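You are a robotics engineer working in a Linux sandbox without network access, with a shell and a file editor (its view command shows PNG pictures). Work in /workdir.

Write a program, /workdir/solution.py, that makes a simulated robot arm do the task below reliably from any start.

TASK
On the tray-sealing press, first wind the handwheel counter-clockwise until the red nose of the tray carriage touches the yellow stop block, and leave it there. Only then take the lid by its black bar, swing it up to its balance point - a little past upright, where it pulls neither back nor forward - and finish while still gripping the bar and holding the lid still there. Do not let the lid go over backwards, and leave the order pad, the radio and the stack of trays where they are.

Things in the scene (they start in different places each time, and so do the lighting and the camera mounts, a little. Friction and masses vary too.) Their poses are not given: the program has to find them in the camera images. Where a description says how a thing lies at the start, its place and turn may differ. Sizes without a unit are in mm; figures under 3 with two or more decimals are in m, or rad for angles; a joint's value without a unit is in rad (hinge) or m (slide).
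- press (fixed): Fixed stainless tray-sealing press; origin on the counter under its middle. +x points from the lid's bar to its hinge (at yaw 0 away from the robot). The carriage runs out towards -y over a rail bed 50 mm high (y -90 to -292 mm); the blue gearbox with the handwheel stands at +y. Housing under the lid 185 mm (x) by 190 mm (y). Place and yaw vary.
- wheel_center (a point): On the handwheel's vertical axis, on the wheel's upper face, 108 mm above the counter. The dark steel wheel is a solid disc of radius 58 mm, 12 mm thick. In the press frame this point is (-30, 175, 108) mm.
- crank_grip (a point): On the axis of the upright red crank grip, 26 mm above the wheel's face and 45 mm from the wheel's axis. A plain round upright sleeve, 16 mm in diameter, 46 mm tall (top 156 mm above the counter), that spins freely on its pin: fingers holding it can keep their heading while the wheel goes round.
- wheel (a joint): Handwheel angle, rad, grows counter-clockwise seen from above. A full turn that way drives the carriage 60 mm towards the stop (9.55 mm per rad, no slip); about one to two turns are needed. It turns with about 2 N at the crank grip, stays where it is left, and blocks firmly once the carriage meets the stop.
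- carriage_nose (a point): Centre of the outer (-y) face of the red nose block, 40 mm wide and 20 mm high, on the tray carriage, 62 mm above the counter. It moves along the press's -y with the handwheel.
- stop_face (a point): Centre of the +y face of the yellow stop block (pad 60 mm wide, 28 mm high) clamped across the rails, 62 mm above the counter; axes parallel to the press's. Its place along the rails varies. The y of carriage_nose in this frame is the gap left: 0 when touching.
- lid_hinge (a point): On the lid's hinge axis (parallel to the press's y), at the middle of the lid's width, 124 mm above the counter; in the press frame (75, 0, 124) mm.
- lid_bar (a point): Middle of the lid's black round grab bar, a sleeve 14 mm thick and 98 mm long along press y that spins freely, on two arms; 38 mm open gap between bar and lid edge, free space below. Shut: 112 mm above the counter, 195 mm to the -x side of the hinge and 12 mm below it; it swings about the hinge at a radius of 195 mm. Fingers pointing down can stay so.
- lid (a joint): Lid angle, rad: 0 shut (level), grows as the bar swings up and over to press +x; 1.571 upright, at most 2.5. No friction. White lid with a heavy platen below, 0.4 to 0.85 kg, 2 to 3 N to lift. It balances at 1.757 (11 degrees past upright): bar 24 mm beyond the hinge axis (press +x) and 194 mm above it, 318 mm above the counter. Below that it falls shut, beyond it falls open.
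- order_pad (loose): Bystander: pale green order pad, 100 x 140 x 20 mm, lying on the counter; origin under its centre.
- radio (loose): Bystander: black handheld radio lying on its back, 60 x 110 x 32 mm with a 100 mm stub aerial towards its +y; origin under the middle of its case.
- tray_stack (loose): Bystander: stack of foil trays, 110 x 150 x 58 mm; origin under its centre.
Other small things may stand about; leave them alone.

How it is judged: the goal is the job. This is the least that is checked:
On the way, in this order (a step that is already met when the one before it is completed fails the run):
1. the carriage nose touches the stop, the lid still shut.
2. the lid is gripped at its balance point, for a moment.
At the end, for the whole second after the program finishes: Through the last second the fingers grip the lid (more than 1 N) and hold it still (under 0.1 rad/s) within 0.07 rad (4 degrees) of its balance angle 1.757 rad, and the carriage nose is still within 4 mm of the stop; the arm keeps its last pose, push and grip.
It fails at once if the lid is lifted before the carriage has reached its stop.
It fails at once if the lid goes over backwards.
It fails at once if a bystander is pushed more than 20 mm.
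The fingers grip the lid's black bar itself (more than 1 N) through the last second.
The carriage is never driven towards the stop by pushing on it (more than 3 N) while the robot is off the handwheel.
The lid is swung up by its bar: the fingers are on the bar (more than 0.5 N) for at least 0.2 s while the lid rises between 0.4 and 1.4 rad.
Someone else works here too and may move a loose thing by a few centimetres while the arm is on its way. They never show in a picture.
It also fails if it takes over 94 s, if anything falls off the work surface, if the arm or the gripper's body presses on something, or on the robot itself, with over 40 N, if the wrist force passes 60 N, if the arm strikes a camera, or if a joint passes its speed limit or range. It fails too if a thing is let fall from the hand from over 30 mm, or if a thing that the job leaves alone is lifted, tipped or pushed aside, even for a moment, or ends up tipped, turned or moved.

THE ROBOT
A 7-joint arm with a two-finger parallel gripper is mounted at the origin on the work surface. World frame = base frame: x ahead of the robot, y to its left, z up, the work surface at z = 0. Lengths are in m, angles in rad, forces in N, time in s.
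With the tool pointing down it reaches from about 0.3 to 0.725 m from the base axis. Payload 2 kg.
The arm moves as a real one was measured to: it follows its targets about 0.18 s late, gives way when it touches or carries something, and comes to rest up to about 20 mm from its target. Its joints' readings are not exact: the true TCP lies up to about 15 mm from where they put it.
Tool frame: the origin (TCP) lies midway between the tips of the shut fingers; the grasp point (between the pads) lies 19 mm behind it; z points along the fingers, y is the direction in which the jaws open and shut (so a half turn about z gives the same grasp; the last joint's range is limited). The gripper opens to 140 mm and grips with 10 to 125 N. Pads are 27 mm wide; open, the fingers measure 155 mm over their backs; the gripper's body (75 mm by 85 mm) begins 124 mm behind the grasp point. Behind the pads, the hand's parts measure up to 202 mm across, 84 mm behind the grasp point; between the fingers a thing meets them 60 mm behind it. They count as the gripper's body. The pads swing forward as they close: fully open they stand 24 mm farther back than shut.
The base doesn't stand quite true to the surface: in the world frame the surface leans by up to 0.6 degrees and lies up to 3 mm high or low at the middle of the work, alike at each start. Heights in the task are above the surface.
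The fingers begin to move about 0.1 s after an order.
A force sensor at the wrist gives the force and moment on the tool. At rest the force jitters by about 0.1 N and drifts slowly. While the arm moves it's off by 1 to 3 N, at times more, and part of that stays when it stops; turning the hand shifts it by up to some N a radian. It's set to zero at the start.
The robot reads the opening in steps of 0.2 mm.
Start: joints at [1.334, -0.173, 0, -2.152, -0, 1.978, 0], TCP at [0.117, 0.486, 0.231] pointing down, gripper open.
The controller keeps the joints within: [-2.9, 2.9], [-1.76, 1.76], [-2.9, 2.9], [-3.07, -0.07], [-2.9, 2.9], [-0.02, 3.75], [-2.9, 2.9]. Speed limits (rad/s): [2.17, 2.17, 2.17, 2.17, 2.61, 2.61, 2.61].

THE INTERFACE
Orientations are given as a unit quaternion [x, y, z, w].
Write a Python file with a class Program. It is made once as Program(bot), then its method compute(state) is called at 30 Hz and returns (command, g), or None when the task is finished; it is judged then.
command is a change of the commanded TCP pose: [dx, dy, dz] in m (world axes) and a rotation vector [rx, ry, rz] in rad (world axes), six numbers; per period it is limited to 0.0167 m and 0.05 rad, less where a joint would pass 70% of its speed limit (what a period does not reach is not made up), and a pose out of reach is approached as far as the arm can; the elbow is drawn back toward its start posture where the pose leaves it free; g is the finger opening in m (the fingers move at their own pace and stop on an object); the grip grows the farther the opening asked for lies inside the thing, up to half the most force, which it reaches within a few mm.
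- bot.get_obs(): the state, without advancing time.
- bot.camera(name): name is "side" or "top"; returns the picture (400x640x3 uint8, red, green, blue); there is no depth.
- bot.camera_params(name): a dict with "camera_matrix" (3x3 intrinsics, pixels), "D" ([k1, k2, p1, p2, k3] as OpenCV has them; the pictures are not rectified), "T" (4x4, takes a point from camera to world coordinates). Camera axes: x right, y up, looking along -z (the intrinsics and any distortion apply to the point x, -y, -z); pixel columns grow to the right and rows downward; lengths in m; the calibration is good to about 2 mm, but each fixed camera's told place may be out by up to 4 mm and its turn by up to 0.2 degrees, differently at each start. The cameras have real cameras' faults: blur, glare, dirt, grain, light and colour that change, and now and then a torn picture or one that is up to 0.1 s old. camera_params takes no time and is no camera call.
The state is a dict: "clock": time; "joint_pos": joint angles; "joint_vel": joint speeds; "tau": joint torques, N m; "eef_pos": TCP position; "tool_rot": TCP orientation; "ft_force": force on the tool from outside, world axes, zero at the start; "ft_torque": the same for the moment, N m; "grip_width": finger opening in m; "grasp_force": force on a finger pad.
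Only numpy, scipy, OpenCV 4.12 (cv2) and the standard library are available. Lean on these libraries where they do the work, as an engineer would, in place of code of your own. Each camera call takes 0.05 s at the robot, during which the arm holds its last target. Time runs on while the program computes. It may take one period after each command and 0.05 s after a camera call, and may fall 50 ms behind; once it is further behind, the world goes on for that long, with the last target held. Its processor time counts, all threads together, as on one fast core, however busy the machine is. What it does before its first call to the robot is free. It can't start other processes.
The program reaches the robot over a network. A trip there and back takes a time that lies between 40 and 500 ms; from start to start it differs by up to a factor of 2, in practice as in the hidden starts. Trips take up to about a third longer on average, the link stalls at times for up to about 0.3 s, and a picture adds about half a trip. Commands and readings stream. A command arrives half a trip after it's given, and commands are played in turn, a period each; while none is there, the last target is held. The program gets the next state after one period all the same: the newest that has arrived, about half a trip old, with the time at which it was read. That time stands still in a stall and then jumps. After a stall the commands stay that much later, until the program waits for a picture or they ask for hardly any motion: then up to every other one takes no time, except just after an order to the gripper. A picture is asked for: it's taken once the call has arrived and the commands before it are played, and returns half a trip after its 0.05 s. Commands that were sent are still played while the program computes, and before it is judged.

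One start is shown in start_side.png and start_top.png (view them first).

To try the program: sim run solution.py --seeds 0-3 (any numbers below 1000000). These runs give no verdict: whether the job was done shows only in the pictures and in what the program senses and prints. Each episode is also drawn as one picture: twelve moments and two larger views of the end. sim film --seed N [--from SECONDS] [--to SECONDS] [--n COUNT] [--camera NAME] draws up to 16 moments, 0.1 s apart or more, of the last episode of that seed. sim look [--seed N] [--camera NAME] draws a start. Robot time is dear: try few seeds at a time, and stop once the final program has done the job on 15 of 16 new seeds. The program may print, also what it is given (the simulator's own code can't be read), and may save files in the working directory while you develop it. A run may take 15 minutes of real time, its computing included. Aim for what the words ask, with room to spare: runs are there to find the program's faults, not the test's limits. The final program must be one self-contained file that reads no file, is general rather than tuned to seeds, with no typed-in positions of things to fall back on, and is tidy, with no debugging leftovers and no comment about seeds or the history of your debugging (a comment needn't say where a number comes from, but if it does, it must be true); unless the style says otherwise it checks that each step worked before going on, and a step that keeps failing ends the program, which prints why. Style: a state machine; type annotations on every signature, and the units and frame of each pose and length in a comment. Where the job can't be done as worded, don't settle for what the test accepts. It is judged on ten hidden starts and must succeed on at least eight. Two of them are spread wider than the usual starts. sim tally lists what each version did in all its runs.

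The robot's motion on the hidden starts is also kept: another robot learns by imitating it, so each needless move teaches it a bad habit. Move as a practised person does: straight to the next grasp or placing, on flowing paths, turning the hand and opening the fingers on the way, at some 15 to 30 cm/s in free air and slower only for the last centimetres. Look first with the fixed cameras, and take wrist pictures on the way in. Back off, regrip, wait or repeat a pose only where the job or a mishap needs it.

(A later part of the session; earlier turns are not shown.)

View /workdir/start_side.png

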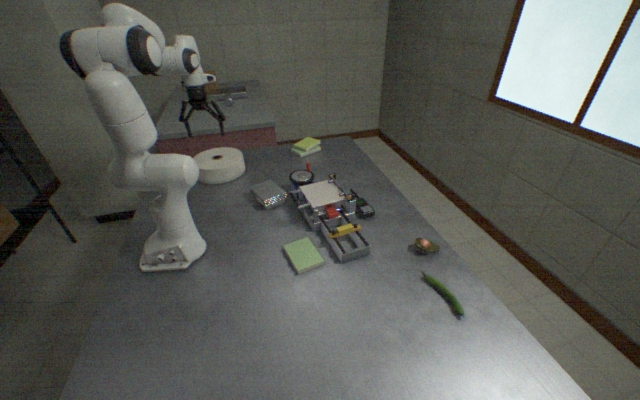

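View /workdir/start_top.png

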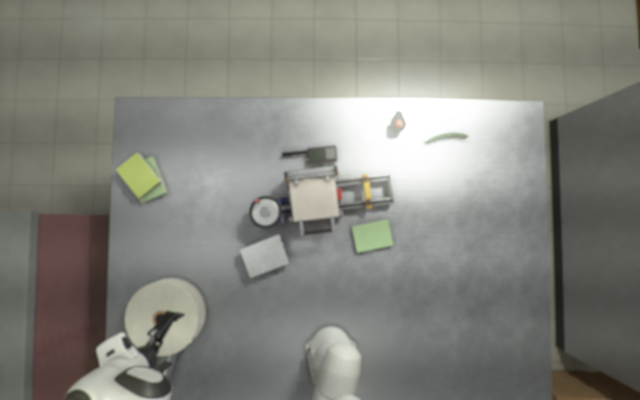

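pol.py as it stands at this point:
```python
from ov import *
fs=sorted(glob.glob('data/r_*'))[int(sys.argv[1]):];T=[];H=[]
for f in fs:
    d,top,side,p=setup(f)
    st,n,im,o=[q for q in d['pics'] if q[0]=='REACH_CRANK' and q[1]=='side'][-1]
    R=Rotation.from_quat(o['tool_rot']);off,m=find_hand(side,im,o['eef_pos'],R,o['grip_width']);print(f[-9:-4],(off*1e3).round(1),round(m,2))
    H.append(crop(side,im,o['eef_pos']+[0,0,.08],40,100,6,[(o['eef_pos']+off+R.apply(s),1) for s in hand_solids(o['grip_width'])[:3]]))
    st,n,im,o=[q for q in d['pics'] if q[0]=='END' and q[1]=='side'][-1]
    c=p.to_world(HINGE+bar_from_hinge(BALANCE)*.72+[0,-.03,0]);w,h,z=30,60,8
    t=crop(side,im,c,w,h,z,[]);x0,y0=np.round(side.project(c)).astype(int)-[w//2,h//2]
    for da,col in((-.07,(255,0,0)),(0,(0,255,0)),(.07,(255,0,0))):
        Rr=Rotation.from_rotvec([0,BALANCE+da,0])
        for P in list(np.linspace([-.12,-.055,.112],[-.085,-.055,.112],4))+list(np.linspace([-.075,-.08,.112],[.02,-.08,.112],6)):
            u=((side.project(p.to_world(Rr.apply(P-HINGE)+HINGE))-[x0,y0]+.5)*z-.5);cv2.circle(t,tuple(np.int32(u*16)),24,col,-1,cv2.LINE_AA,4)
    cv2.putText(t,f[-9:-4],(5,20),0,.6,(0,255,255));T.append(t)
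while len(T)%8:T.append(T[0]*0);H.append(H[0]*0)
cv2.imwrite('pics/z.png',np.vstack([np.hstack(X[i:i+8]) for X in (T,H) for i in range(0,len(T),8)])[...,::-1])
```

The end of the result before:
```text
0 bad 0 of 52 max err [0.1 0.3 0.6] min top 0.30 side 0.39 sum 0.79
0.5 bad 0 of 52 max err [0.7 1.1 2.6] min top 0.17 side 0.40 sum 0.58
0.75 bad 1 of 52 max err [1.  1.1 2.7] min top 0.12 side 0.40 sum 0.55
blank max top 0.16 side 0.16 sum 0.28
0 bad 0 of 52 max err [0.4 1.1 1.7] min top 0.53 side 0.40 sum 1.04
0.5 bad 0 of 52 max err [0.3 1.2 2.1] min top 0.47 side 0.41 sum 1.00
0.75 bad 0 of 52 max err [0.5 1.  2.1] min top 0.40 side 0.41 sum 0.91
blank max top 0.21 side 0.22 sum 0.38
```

```bash
cd /workdir; cp part_vis2.py part_vis.py; sed -i 's/align(self.side, self.press) < 0.15/align(self.side, self.press) < 0.2/' part_ctl.py; cat part_vis.py part_ctl.py > solution.py; cat solution.py part_dev.py > dev.py
for s in 116 114 129 108; do sim run dev.py --seeds $s | grep -v drawn; done; python3 ev.py -4; python3 pol.py -4; sed -n 1,400p solution.py
```

View /workdir/pics/z.png

View /workdir/pics/part_0_21.png

```text
seed 116: ran (19.09 s, 0.21 s of it while the program computed)
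  peaks (forces smoothed over 0.04 s; joint_speed as a share of its limit): {'wrist_N': 14.25, 'joint_speed': 0.37}
  printed:
    /workdir/data/r_1799224611306.pkl DONE [0.516 0.184 0.236] off [-4.6  2.  -5.3] gaps [-3.3 -3.3] lid 1.749
1 run
seed 114: ran (19.32 s, 0.15 s of it while the program computed)
  peaks (forces smoothed over 0.04 s; joint_speed as a share of its limit): {'wrist_N': 11.8, 'joint_speed': 0.34}
  printed:
    /workdir/data/r_1799224628995.pkl DONE [ 0.588 -0.18   0.114] off [-7.2 -2.  -3.2] gaps [-4.7 -4.7] lid 1.751
1 run
seed 129: ran (18.3 s, 0.14 s of it while the program computed)
  peaks (forces smoothed over 0.04 s; joint_speed as a share of its limit): {'wrist_N': 15.03, 'joint_speed': 0.32}
  printed:
    /workdir/data/r_1799224647157.pkl DONE [ 0.509 -0.149  0.214] off [-4.7  3.  -9.3] gaps [-0.5 -0.4] lid 1.741
1 run
seed 108: ran (19.21 s, 0.16 s of it while the program computed)
  peaks (forces smoothed over 0.04 s; joint_speed as a share of its limit): {'wrist_N': 9.55, 'joint_speed': 0.48}
  printed:
    /workdir/data/r_1799224667308.pkl DONE [ 0.627  0.11  -0.062] off [-4.6 -4.1 -6.1] gaps [1.5 1.5] lid 1.746
1 run
11306 [0.52 0.18 0.24] off [-5.  2. -5.] gaps [-3.3 -3.3] crankerr [ 2.  1. -1.] barerr [2. 1. 4.] desc -7..-6 | lid-bal kin -0.008 hand +0.024 (0.89 r204) edge -0.001 (0.29) drift 0.000 Tbal 0.5 T 16.5
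28995 [ 0.59 -0.18  0.11] off [-7. -2. -3.] gaps [-4.7 -4.7] crankerr [4. 0. 0.] barerr [1. 2. 2.] desc -2..-1 | lid-bal kin -0.006 hand +0.009 (0.83 r200) edge +0.191 (0.01) drift 0.001 Tbal 1.4 T 16.8
47157 [ 0.51 -0.15  0.21] off [-5.  3. -9.] gaps [-0.5 -0.4] crankerr [ 3. -3.  4.] barerr [1. 2. 3.] desc -2..-1 | lid-bal kin -0.016 hand +0.011 (0.78 r208) edge +0.007 (0.57) drift 0.001 Tbal 0.5 T 15.6
67308 [ 0.63  0.11 -0.06] off [-5. -4. -6.] gaps [1.5 1.5] crankerr [ 3.  2. -1.] barerr [ 4. -1.  4.] desc -5..-4 | lid-bal kin -0.011 hand +0.009 (0.81 r201) edge +0.015 (0.01) drift 0.000 Tbal 0.5 T 16.7
11306 [-5.  -0.9 -4. ] 0.94
28995 [-6.8 -0.4 -4.2] 0.96
47157 [-5.3 -2.5 -6.1] 0.62
67308 [-4.  -1.8 -7.2] 0.95
"""Wind the press's carriage to its stop, then hold the lid at its balance point.

Units are m, rad, s and N. Frames:
  world  the robot's base frame, as the top camera sees it;
  arm    the base frame as the joint readings give it (world = arm + hand offset);
  press  origin on the counter under the press, +x from bar to hinge, z up;
  tool   origin at the TCP, z along the fingers, y along the jaws' travel.
"""
from __future__ import annotations

from collections import deque
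from dataclasses import dataclass
from enum import Enum, auto
from itertools import product
from typing import Any, Callable, Optional

import cv2
import numpy as np
from scipy.interpolate import BPoly
from scipy.ndimage import gaussian_filter1d, map_coordinates
from scipy.optimize import least_squares, minimize
from scipy.spatial.transform import Rotation

Array = np.ndarray

cv2.setNumThreads(1)

# The press: m, press frame; angles in rad.
WHEEL_CENTRE = np.array([-0.030, 0.175, 0.108])
RIM_RADIUS = 0.053          # middle of the wheel's dark rim
CRANK_RADIUS = 0.045
CRANK_TOP = 0.156
FEED = 0.00955              # carriage travel, m per rad of the wheel
HINGE = np.array([0.075, 0.0, 0.124])
BAR_SHUT = np.array([-0.120, 0.0, 0.112])
BALANCE = 1.757
LID_FRONT_X, LID_HALF_Y, LID_Z = -0.077, 0.080, 0.114
RAIL_X, RAIL_Z = 0.0435, 0.054
NOSE_BOTTOM, NOSE_TOP, STOP_TOP = 0.052, 0.072, 0.076

UP = np.array([0.0, 0.0, 1.0])


class Failure(Exception):
    """A step did not work and the job cannot go on."""


# ---------------------------------------------------------------- vision

class Camera:
    """A fixed camera and its picture of the scene before the arm moved."""

    def __init__(self, params: dict[str, Array], frames: list[Array]) -> None:
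        self.matrix = np.asarray(params["camera_matrix"], float)
        self.distortion = np.asarray(params["D"], float)
        pose = np.asarray(params["T"], float)
        self.position = pose[:3, 3]                     # m, world
        self.axes = pose[:3, :3] * [1.0, -1.0, -1.0]    # OpenCV camera axes in the world
        self.shift = np.zeros(2)                        # px, corrects the told pose
        self.scene = np.median(np.float32(frames), axis=0)
        log_grey = np.log(self.scene.mean(axis=2) + 8.0)
        detail = log_grey - cv2.GaussianBlur(log_grey, (0, 0), 6)
        # Light and dark in units of the contrast nearby, so that glare and haze matter little.
        self.relief = detail / (cv2.GaussianBlur(np.abs(detail), (0, 0), 10) + 0.02)

    def project(self, points: Array) -> Array:
        """Pixels (column, row) of points (m, world)."""
        local = ((points - self.position) @ self.axes).reshape(-1, 3)
        pixels, _ = cv2.projectPoints(local, np.zeros(3), np.zeros(3), self.matrix, self.distortion)
        return pixels.reshape(*points.shape[:-1], 2) + self.shift

    def sample(self, image: Array, points: Array) -> Array:
        """Values of a one-channel image at points (m, world)."""
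        pixels = self.project(points)
        return map_coordinates(image, [pixels[..., 1], pixels[..., 0]], order=1, mode="nearest")

    def tints(self) -> tuple[Array, Array]:
        """Redness and yellowness of the scene, with the light's own colour taken out."""
        smooth = cv2.GaussianBlur(self.scene, (0, 0), 0.6)
        rows, columns = smooth.shape[:2]
        middle = smooth[rows // 4:-rows // 4:2, columns // 4:-columns // 4:2].reshape(-1, 3) + 1.0
        light = np.median(middle / middle.mean(axis=1, keepdims=True), axis=0)
        red, green, blue = np.moveaxis(smooth / light, 2, 0)
        level = cv2.blur(smooth.mean(axis=2), (41, 41)) + 10.0
        return (red - np.maximum(green, blue) - np.abs(green - blue)) / level, (green - blue) / level


@dataclass
class Press:
    """Where the press stands: x, y in m and yaw in rad, world frame."""
    x: float
    y: float
    yaw: float

    def turn(self, vectors: Array) -> Array:
        """Vectors from the press frame to the world frame."""
        c, s = np.cos(self.yaw), np.sin(self.yaw)
        return vectors @ np.array([[c, s, 0.0], [-s, c, 0.0], [0.0, 0.0, 1.0]])

    def to_world(self, points: Array) -> Array:
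        """Points (m) from the press frame to the world frame."""
        return self.turn(points) + [self.x, self.y, 0.0]


def radial(angle: Array | float) -> Array:
    """Level unit vectors at the given headings (rad)."""
    return np.stack([np.cos(angle), np.sin(angle), np.zeros_like(angle)], axis=-1)


def grid(xs: Array, ys: Array, z: float) -> Array:
    """Points (m) of a level grid, indexed [x, y]."""
    return np.stack(np.meshgrid(xs, ys, [z], indexing="ij"), axis=-1)[:, :, 0]


def dark_lines() -> tuple[Array, Array]:
    """Points (m, press frame) on the wheel's rim, the bar and the rails, and unit vectors across them."""
    spokes = radial(np.linspace(0.0, 2 * np.pi, 40, endpoint=False))
    straight = np.vstack([
        np.linspace(BAR_SHUT - [0, 0.042, 0], BAR_SHUT + [0, 0.042, 0], 14),
        np.linspace([RAIL_X, -0.11, RAIL_Z], [RAIL_X, -0.275, RAIL_Z], 16),
        np.linspace([-RAIL_X, -0.11, RAIL_Z], [-RAIL_X, -0.275, RAIL_Z], 16)])
    return (np.vstack([WHEEL_CENTRE + RIM_RADIUS * spokes, straight]),
            np.vstack([spokes, radial(np.zeros(len(straight)))]))


def lid_edges() -> tuple[Array, Array]:
    """Points (m, press frame) on the shut lid's three free edges, and their outward normals."""
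    points = np.vstack([
        np.linspace([LID_FRONT_X, -0.04, LID_Z], [LID_FRONT_X, 0.04, LID_Z], 10),
        np.linspace([-0.065, LID_HALF_Y, LID_Z], [0.04, LID_HALF_Y, LID_Z], 10),
        np.linspace([-0.065, -LID_HALF_Y, LID_Z], [0.04, -LID_HALF_Y, LID_Z], 10)])
    return points, radial(np.repeat([np.pi, np.pi / 2, -np.pi / 2], 10))


def contrast_pairs() -> Array:
    """Points (m, press frame) that look brighter [0] and darker [1] than each other."""
    lines, across = dark_lines()
    edges, outward = lid_edges()
    return np.stack([
        np.vstack([lines + 0.010 * across, lines - 0.010 * across, edges - 0.005 * outward]),
        np.vstack([lines, lines, edges + 0.005 * outward])])


CONTRAST_PAIRS = contrast_pairs()


def press_match(camera: Camera, press: Press) -> float:
    """How well the press at this pose explains the camera's scene, from -1 to 1."""
    bright, dark = camera.sample(camera.relief, press.to_world(CONTRAST_PAIRS))
    return float(np.mean(np.tanh((bright - dark) / 2.0)))


def climb(score: Callable[[Array], float], start: Array, steps: list[float]) -> tuple[Array, float]:
    """The local maximum of score near start, and its height; steps are the parameters' scales."""
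    simplex = np.vstack([np.zeros(len(steps)), np.eye(len(steps))])
    result = minimize(lambda k: -score(start + k * steps), simplex[0], method="Nelder-Mead",
                      options={"initial_simplex": simplex, "xatol": 0.05, "fatol": 1e-3})
    return start + result.x * steps, -float(result.fun)


def find_press(top: Camera) -> tuple[Press, float]:
    """The press's pose and match: its dark lines are searched for in a plan view, then refined."""
    cell, half = 0.005, 60                              # m per cell; cells from a template's centre
    xs, ys = np.arange(0.0, 1.1, cell), np.arange(-0.7, 0.7, cell)      # m, world
    ridges = np.tanh(cv2.morphologyEx(top.relief, cv2.MORPH_BLACKHAT, np.ones((7, 7))) / 1.5)
    plan = top.sample(ridges - cv2.GaussianBlur(ridges, (0, 0), 4), grid(xs, ys, WHEEL_CENTRE[2]))
    lines, _ = dark_lines()
    candidates = []
    for yaw in np.arange(-1.2, 1.2, 0.04):
        template = np.zeros((2 * half + 1, 2 * half + 1), np.float32)
        cells = np.rint(Press(0.0, 0.0, yaw).turn(lines) / cell).astype(int) + half
        template[cells[:, 0], cells[:, 1]] = 1.0
        _, peak, _, (j, i) = cv2.minMaxLoc(cv2.matchTemplate(plan, template, cv2.TM_CCORR))
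        candidates.append((peak, xs[i + half], ys[j + half], yaw))
    fits = [climb(lambda pose: press_match(top, Press(*pose)), np.array(start[1:]), [0.003, 0.003, 0.02])
            for start in sorted(candidates)[-3:]]
    pose, match = max(fits, key=lambda fit: fit[1])
    return Press(*pose), match


def align(camera: Camera, press: Press) -> float:
    """Shift the camera's projection until it sees the press at the given pose; returns the match."""
    def match(shift: Array) -> float:
        camera.shift = shift
        return press_match(camera, press)

    start = max((np.array(shift, float) for shift in product(range(-4, 5), repeat=2)), key=match)
    camera.shift, best = climb(match, start, [0.5, 0.5])
    return best


def find_crank(views: list[tuple[Camera, Array]], press: Press) -> tuple[float, float]:
    """The crank's heading about the wheel's axis (rad, world) and how clearly its red shows."""
    angles = np.radians(np.arange(360.0))
    heights = np.linspace(WHEEL_CENTRE[2] + 0.008, CRANK_TOP - 0.003, 8)
    foot = press.to_world(WHEEL_CENTRE) * [1, 1, 0] + CRANK_RADIUS * radial(angles)
    points = foot[:, None] + heights[:, None] * UP
    score = sum(camera.sample(red, points).mean(axis=1) for camera, red in views)
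    score = gaussian_filter1d(score, 4.0, mode="wrap")
    return float(angles[score.argmax()]), float(score.max() - np.median(score))


def band_edges(camera: Camera, tint: Array, press: Press, z: float, half_width: float) -> tuple[float, float]:
    """Least and greatest y (m, press frame) of the tinted block between the rails, seen at height z."""
    ys = np.arange(-0.29, -0.05, 0.0005)
    strip = grid(np.linspace(-half_width, half_width, 7), ys, z)
    profile = camera.sample(tint, press.to_world(strip)).mean(axis=0)
    peak = profile.argmax()
    outside = np.flatnonzero(profile < (profile[peak] + np.percentile(profile, 30)) / 2)
    return (float(ys[outside[outside < peak].max(initial=0)]),
            float(ys[outside[outside > peak].min(initial=len(ys) - 1)]))


def hand_solids(opening: float) -> list[Array]:
    """The gripper's dark parts as the corners of convex solids (m, tool frame) at an opening (m)."""
    def slab(half_x: float, outline: list[tuple[float, float]]) -> Array:
        return np.array([(x, y, z) for x in (-half_x, half_x) for y, z in outline])

    h = opening / 2                                     # m, y of a pad's face
    tip = -0.024 * (opening / 0.140) ** 2               # m, z of a fingertip
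    ring = 0.0375 * radial(np.linspace(0.0, 2 * np.pi, 16, endpoint=False))
    finger = [
        slab(0.0135, [(h, tip), (h + 0.0075, tip), (h + 0.014, tip - 0.068), (h, tip - 0.068)]),
        slab(0.0135, [(h + 0.003, tip - 0.066), (h + 0.014, tip - 0.070), (0.020, -0.160), (0.008, -0.155)]),
        slab(0.0135, [(h + 0.021, tip - 0.068), (h + 0.034, tip - 0.072), (0.069, -0.165), (0.055, -0.165)])]
    return [np.vstack([ring - 0.197 * UP, ring - 0.250 * UP]),
            slab(0.018, [(0.040, -0.197), (0.040, -0.175), (0.020, -0.143),
                         (-0.020, -0.143), (-0.040, -0.175), (-0.040, -0.197)]),
            *finger, *(solid * [1, -1, 1] for solid in finger)]


def find_hand(side: Camera, picture: Array, tcp: Array, rotation: Rotation,
              opening: float) -> tuple[Array, float]:
    """The hand's offset (m, world) across the line of sight from the TCP (m, world), and the match.

    The gripper's outline is matched against what has turned darker than the scene behind it.
    The top of its body is left out, since the wrist hides or shades it.
    """
    zoom, search = 4, 8                                 # cells per px; px each way
    outlines = [side.project(tcp + rotation.apply(solid)) for solid in hand_solids(opening)]
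    low = np.floor(np.vstack(outlines).min(axis=0)).astype(int) - 4
    low[1] = side.project(tcp + rotation.apply([0.0, 0.0, -0.21]))[1]
    size = np.ceil(np.vstack(outlines).max(axis=0)).astype(int) + 5 - low
    template = np.zeros(size[::-1] * zoom, np.float32)
    for outline in outlines:
        cv2.fillConvexPoly(template, cv2.convexHull(np.int32((outline - low + 0.5) * zoom * 16 - 8)), 1.0, shift=4)
    template = cv2.GaussianBlur(template, (0, 0), 0.6 * zoom)

    def window(image: Array) -> Array:
        return cv2.getRectSubPix(np.float32(image.mean(axis=2)), (size + 2 * search).tolist(),
                                 (low + (size - 1) / 2).tolist())

    now, before = window(picture), window(side.scene)
    before *= np.median(picture[::4, ::4].mean(axis=2) / (side.scene[::4, ::4].mean(axis=2) + 0.5))
    black = np.percentile(now, 5)
    cover = np.clip((before - now) / np.maximum(before - black, 0.2 * np.median(before)), 0.0, 1.0)
    cover = cv2.resize(np.float32(cover), None, fx=zoom, fy=zoom, interpolation=cv2.INTER_LINEAR)
    _, match, _, corner = cv2.minMaxLoc(cv2.matchTemplate(cover, template, cv2.TM_CCOEFF_NORMED))
    middle = tcp + rotation.apply([0.0, 0.0, -0.09])
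    pixels_per_m = (side.project(middle + 0.001 * np.eye(3)) - side.project(middle)).T / 0.001
    return np.linalg.pinv(pixels_per_m) @ (np.array(corner) / zoom - search), match


# ---------------------------------------------------------------- motion

Pose = tuple[Array, Rotation]       # grasp point (m, arm frame) and tool orientation

PERIOD = 1 / 30                     # s
GRASP_POINT = np.array([0.0, 0.0, -0.019])      # m, tool frame
FREE_SPEED, SWING_SPEED = 0.28, 0.18            # m/s
SPEED_UP, SLOW_DOWN = 0.6, 0.35                 # m/s^2
TURN_RATE = 1.35                                # rad/s, the hand's peak
MAX_TRIM = 0.03                                 # m
EASY_REACH = 0.65                               # m from the base axis, fingers down, at the open lid's height
HAND_LENGTH = 0.33                              # m from the grasp point to the wrist


def hand_down(jaw_heading: float, near: Rotation) -> Rotation:
    """Fingers down with the jaws along a heading (rad, world), by the shorter turn from near."""
    options = [Rotation.from_euler("xz", [np.pi, jaw_heading + k * np.pi / 2]) for k in (1, -1)]
    return min(options, key=lambda option: (option * near.inv()).magnitude())


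def ease(fraction: Array | float) -> Array:
    """A smooth step from 0 to 1."""
    fraction = np.clip(fraction, 0.0, 1.0)
    return fraction * fraction * (3 - 2 * fraction)


def pace(length: float, speed: float, least_time: float = 0.0) -> Array:
    """The share of a path (m) covered after each period, from rest to rest, at up to speed (m/s)."""
    covered = length * ease(np.linspace(0.0, 1.0, 200))
    middle = (covered[1:] + covered[:-1]) / 2
    speeds = np.minimum(speed, np.sqrt(2 * np.minimum(SPEED_UP * middle, SLOW_DOWN * (length - middle))))
    times = np.r_[0.0, np.cumsum(np.diff(covered) / speeds)]
    periods = int(np.ceil(max(times[-1], least_time) / PERIOD))
    return np.interp(np.arange(1, periods + 1) / periods, times / times[-1], covered / length)


def glide(start: Pose, via: list[Array], end: Pose, speed: float = FREE_SPEED) -> deque[Pose]:
    """One pose per period along a Bezier curve with control points via (m, arm frame)."""
    curve = BPoly(np.array([start[0], *via, end[0]])[:, None], [0.0, 1.0])
    knots = np.linspace(0.0, 1.0, 200)
    covered = np.r_[0.0, np.cumsum(np.linalg.norm(np.diff(curve(knots), axis=0), axis=1) + 1e-9)]
    turn = (end[1] * start[1].inv()).as_rotvec()
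    turning_share = 0.8
    shares = pace(covered[-1], speed, 1.5 * np.linalg.norm(turn) / TURN_RATE / turning_share)
    turned = ease(np.arange(1, len(shares) + 1) / len(shares) / turning_share)
    return deque(zip(curve(np.interp(shares, covered / covered[-1], knots)),
                     Rotation.from_rotvec(np.outer(turned, turn)) * start[1]))


def bar_from_hinge(lid: Array | float) -> Array:
    """The bar's place relative to the hinge (m, press axes) at lid angles (rad)."""
    return Rotation.from_rotvec(np.multiply.outer(lid, [0.0, 1.0, 0.0])).apply(BAR_SHUT - HINGE)


class Arm:
    """The arm's latest readings, and the goal pose it is steered to through its lag and sag."""

    def __init__(self, state: dict[str, Any]) -> None:
        self.readings: deque[tuple[float, Array, Array]] = deque(maxlen=30)     # s; m, arm frame; N
        self.force_zero = np.zeros(3)                   # N, world axes
        self.read(state)
        self.goal: Pose = (self.point, self.rotation)   # m, arm frame
        self.trim = np.zeros(3)                         # m, added to the goal to make up for sag
        self.opening = self.width                       # m, as ordered
        self.path: deque[Pose] = deque()
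        self.trail: deque[Array] = deque([self.point] * 2, maxlen=24)      # the latest goal points, m, arm frame
        self.target: Pose = (np.array(state["eef_pos"]), self.rotation)  # commanded TCP, m, arm frame

    def read(self, state: dict[str, Any]) -> None:
        """Take in a state; in a stall of the link it is not fresh."""
        self.fresh = not self.readings or state["clock"] > self.readings[-1][0]
        self.rotation = Rotation.from_quat(state["tool_rot"])
        self.point = state["eef_pos"] + self.rotation.apply(GRASP_POINT)        # m, arm frame
        self.width = float(state["grip_width"])         # m
        self.squeeze = float(state["grasp_force"])      # N
        if self.fresh:
            self.readings.append((float(state["clock"]), self.point, np.array(state["ft_force"])))

    def force(self, count: int = 3) -> Array:
        """The outside force on the tool (N, world axes), averaged over the latest readings."""
        return np.mean([force for _, _, force in list(self.readings)[-count:]], axis=0) - self.force_zero

    def speed(self) -> float:
        """The grasp point's speed (m/s) over the latest readings."""
        (then, was, _), (now, point, _) = self.readings[max(-5, -len(self.readings))], self.readings[-1]
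        return float(np.linalg.norm(point - was) / max(now - then, PERIOD))

    def at_rest(self, speed: float = 0.015) -> bool:
        """Whether the path is played out and the arm has slowed below speed (m/s)."""
        return self.fresh and not self.path and self.speed() < speed

    def arrived(self, distance: float = 0.008) -> bool:
        """Whether the path is played out and the grasp point is within distance (m) of its end."""
        return not self.path and bool(np.linalg.norm(self.goal[0] - self.point) < distance)

    def steer(self) -> None:
        """Near a free path's end, trim away the distance from the goal's trail, and at rest from the goal.

        Earlier, and at speed, the lagging arm cuts corners, which is no lasting error and is left alone.
        """
        if not self.fresh or len(self.path) * PERIOD > 0.8 or self.speed() > 0.15:
            return
        if self.at_rest(0.03):
            error = self.goal[0] - self.point
        else:
            trail = np.linspace(list(self.trail)[:-1], list(self.trail)[1:], 5).reshape(-1, 3)
            error = trail[np.linalg.norm(trail - self.point, axis=1).argmin()] - self.point
        self.trim = np.clip(self.trim + 2.0 * PERIOD * np.clip(error, -0.01, 0.01), -MAX_TRIM, MAX_TRIM)

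    def anchor(self) -> None:
        """Drop the path and make the arm's own place the goal."""
        self.path.clear()
        self.goal = (self.point, self.goal[1])

    def command(self) -> tuple[Array, float]:
        """Advance along the path; returns this period's change of target and the opening."""
        if self.path:
            self.goal = self.path.popleft()
        point, rotation = self.goal
        self.trail.append(point)
        move = point + self.trim - rotation.apply(GRASP_POINT) - self.target[0]
        turn = (rotation * self.target[1].inv()).as_rotvec()
        move *= 0.012 / max(np.linalg.norm(move), 0.012)
        turn *= 0.048 / max(np.linalg.norm(turn), 0.048)
        self.target = (self.target[0] + move, Rotation.from_rotvec(turn) * self.target[1])
        return np.r_[move, turn], self.opening


# ---------------------------------------------------------------- the job

CRANK_GRASP_Z, CRANK_HOVER_Z = 0.142, 0.208     # m, the grasp point's height above the counter
CROSSING_Z = 0.225                              # m, likewise, clear of the crank and the shut lid
CRANK_OPENING, BAR_OPENING = 0.060, 0.050       # m
CRANK_THICKNESS, BAR_THICKNESS = 0.016, 0.014   # m
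BAR_BITE = 0.005                                # m; the hand aims this far below the bar, as it ends up high
COLOUR_BLEED = 0.0025                           # m, by which a coloured block's edge looks too far out
WIND_RATE, CREEP_RATE = 3.2, 0.9                # rad/s
```

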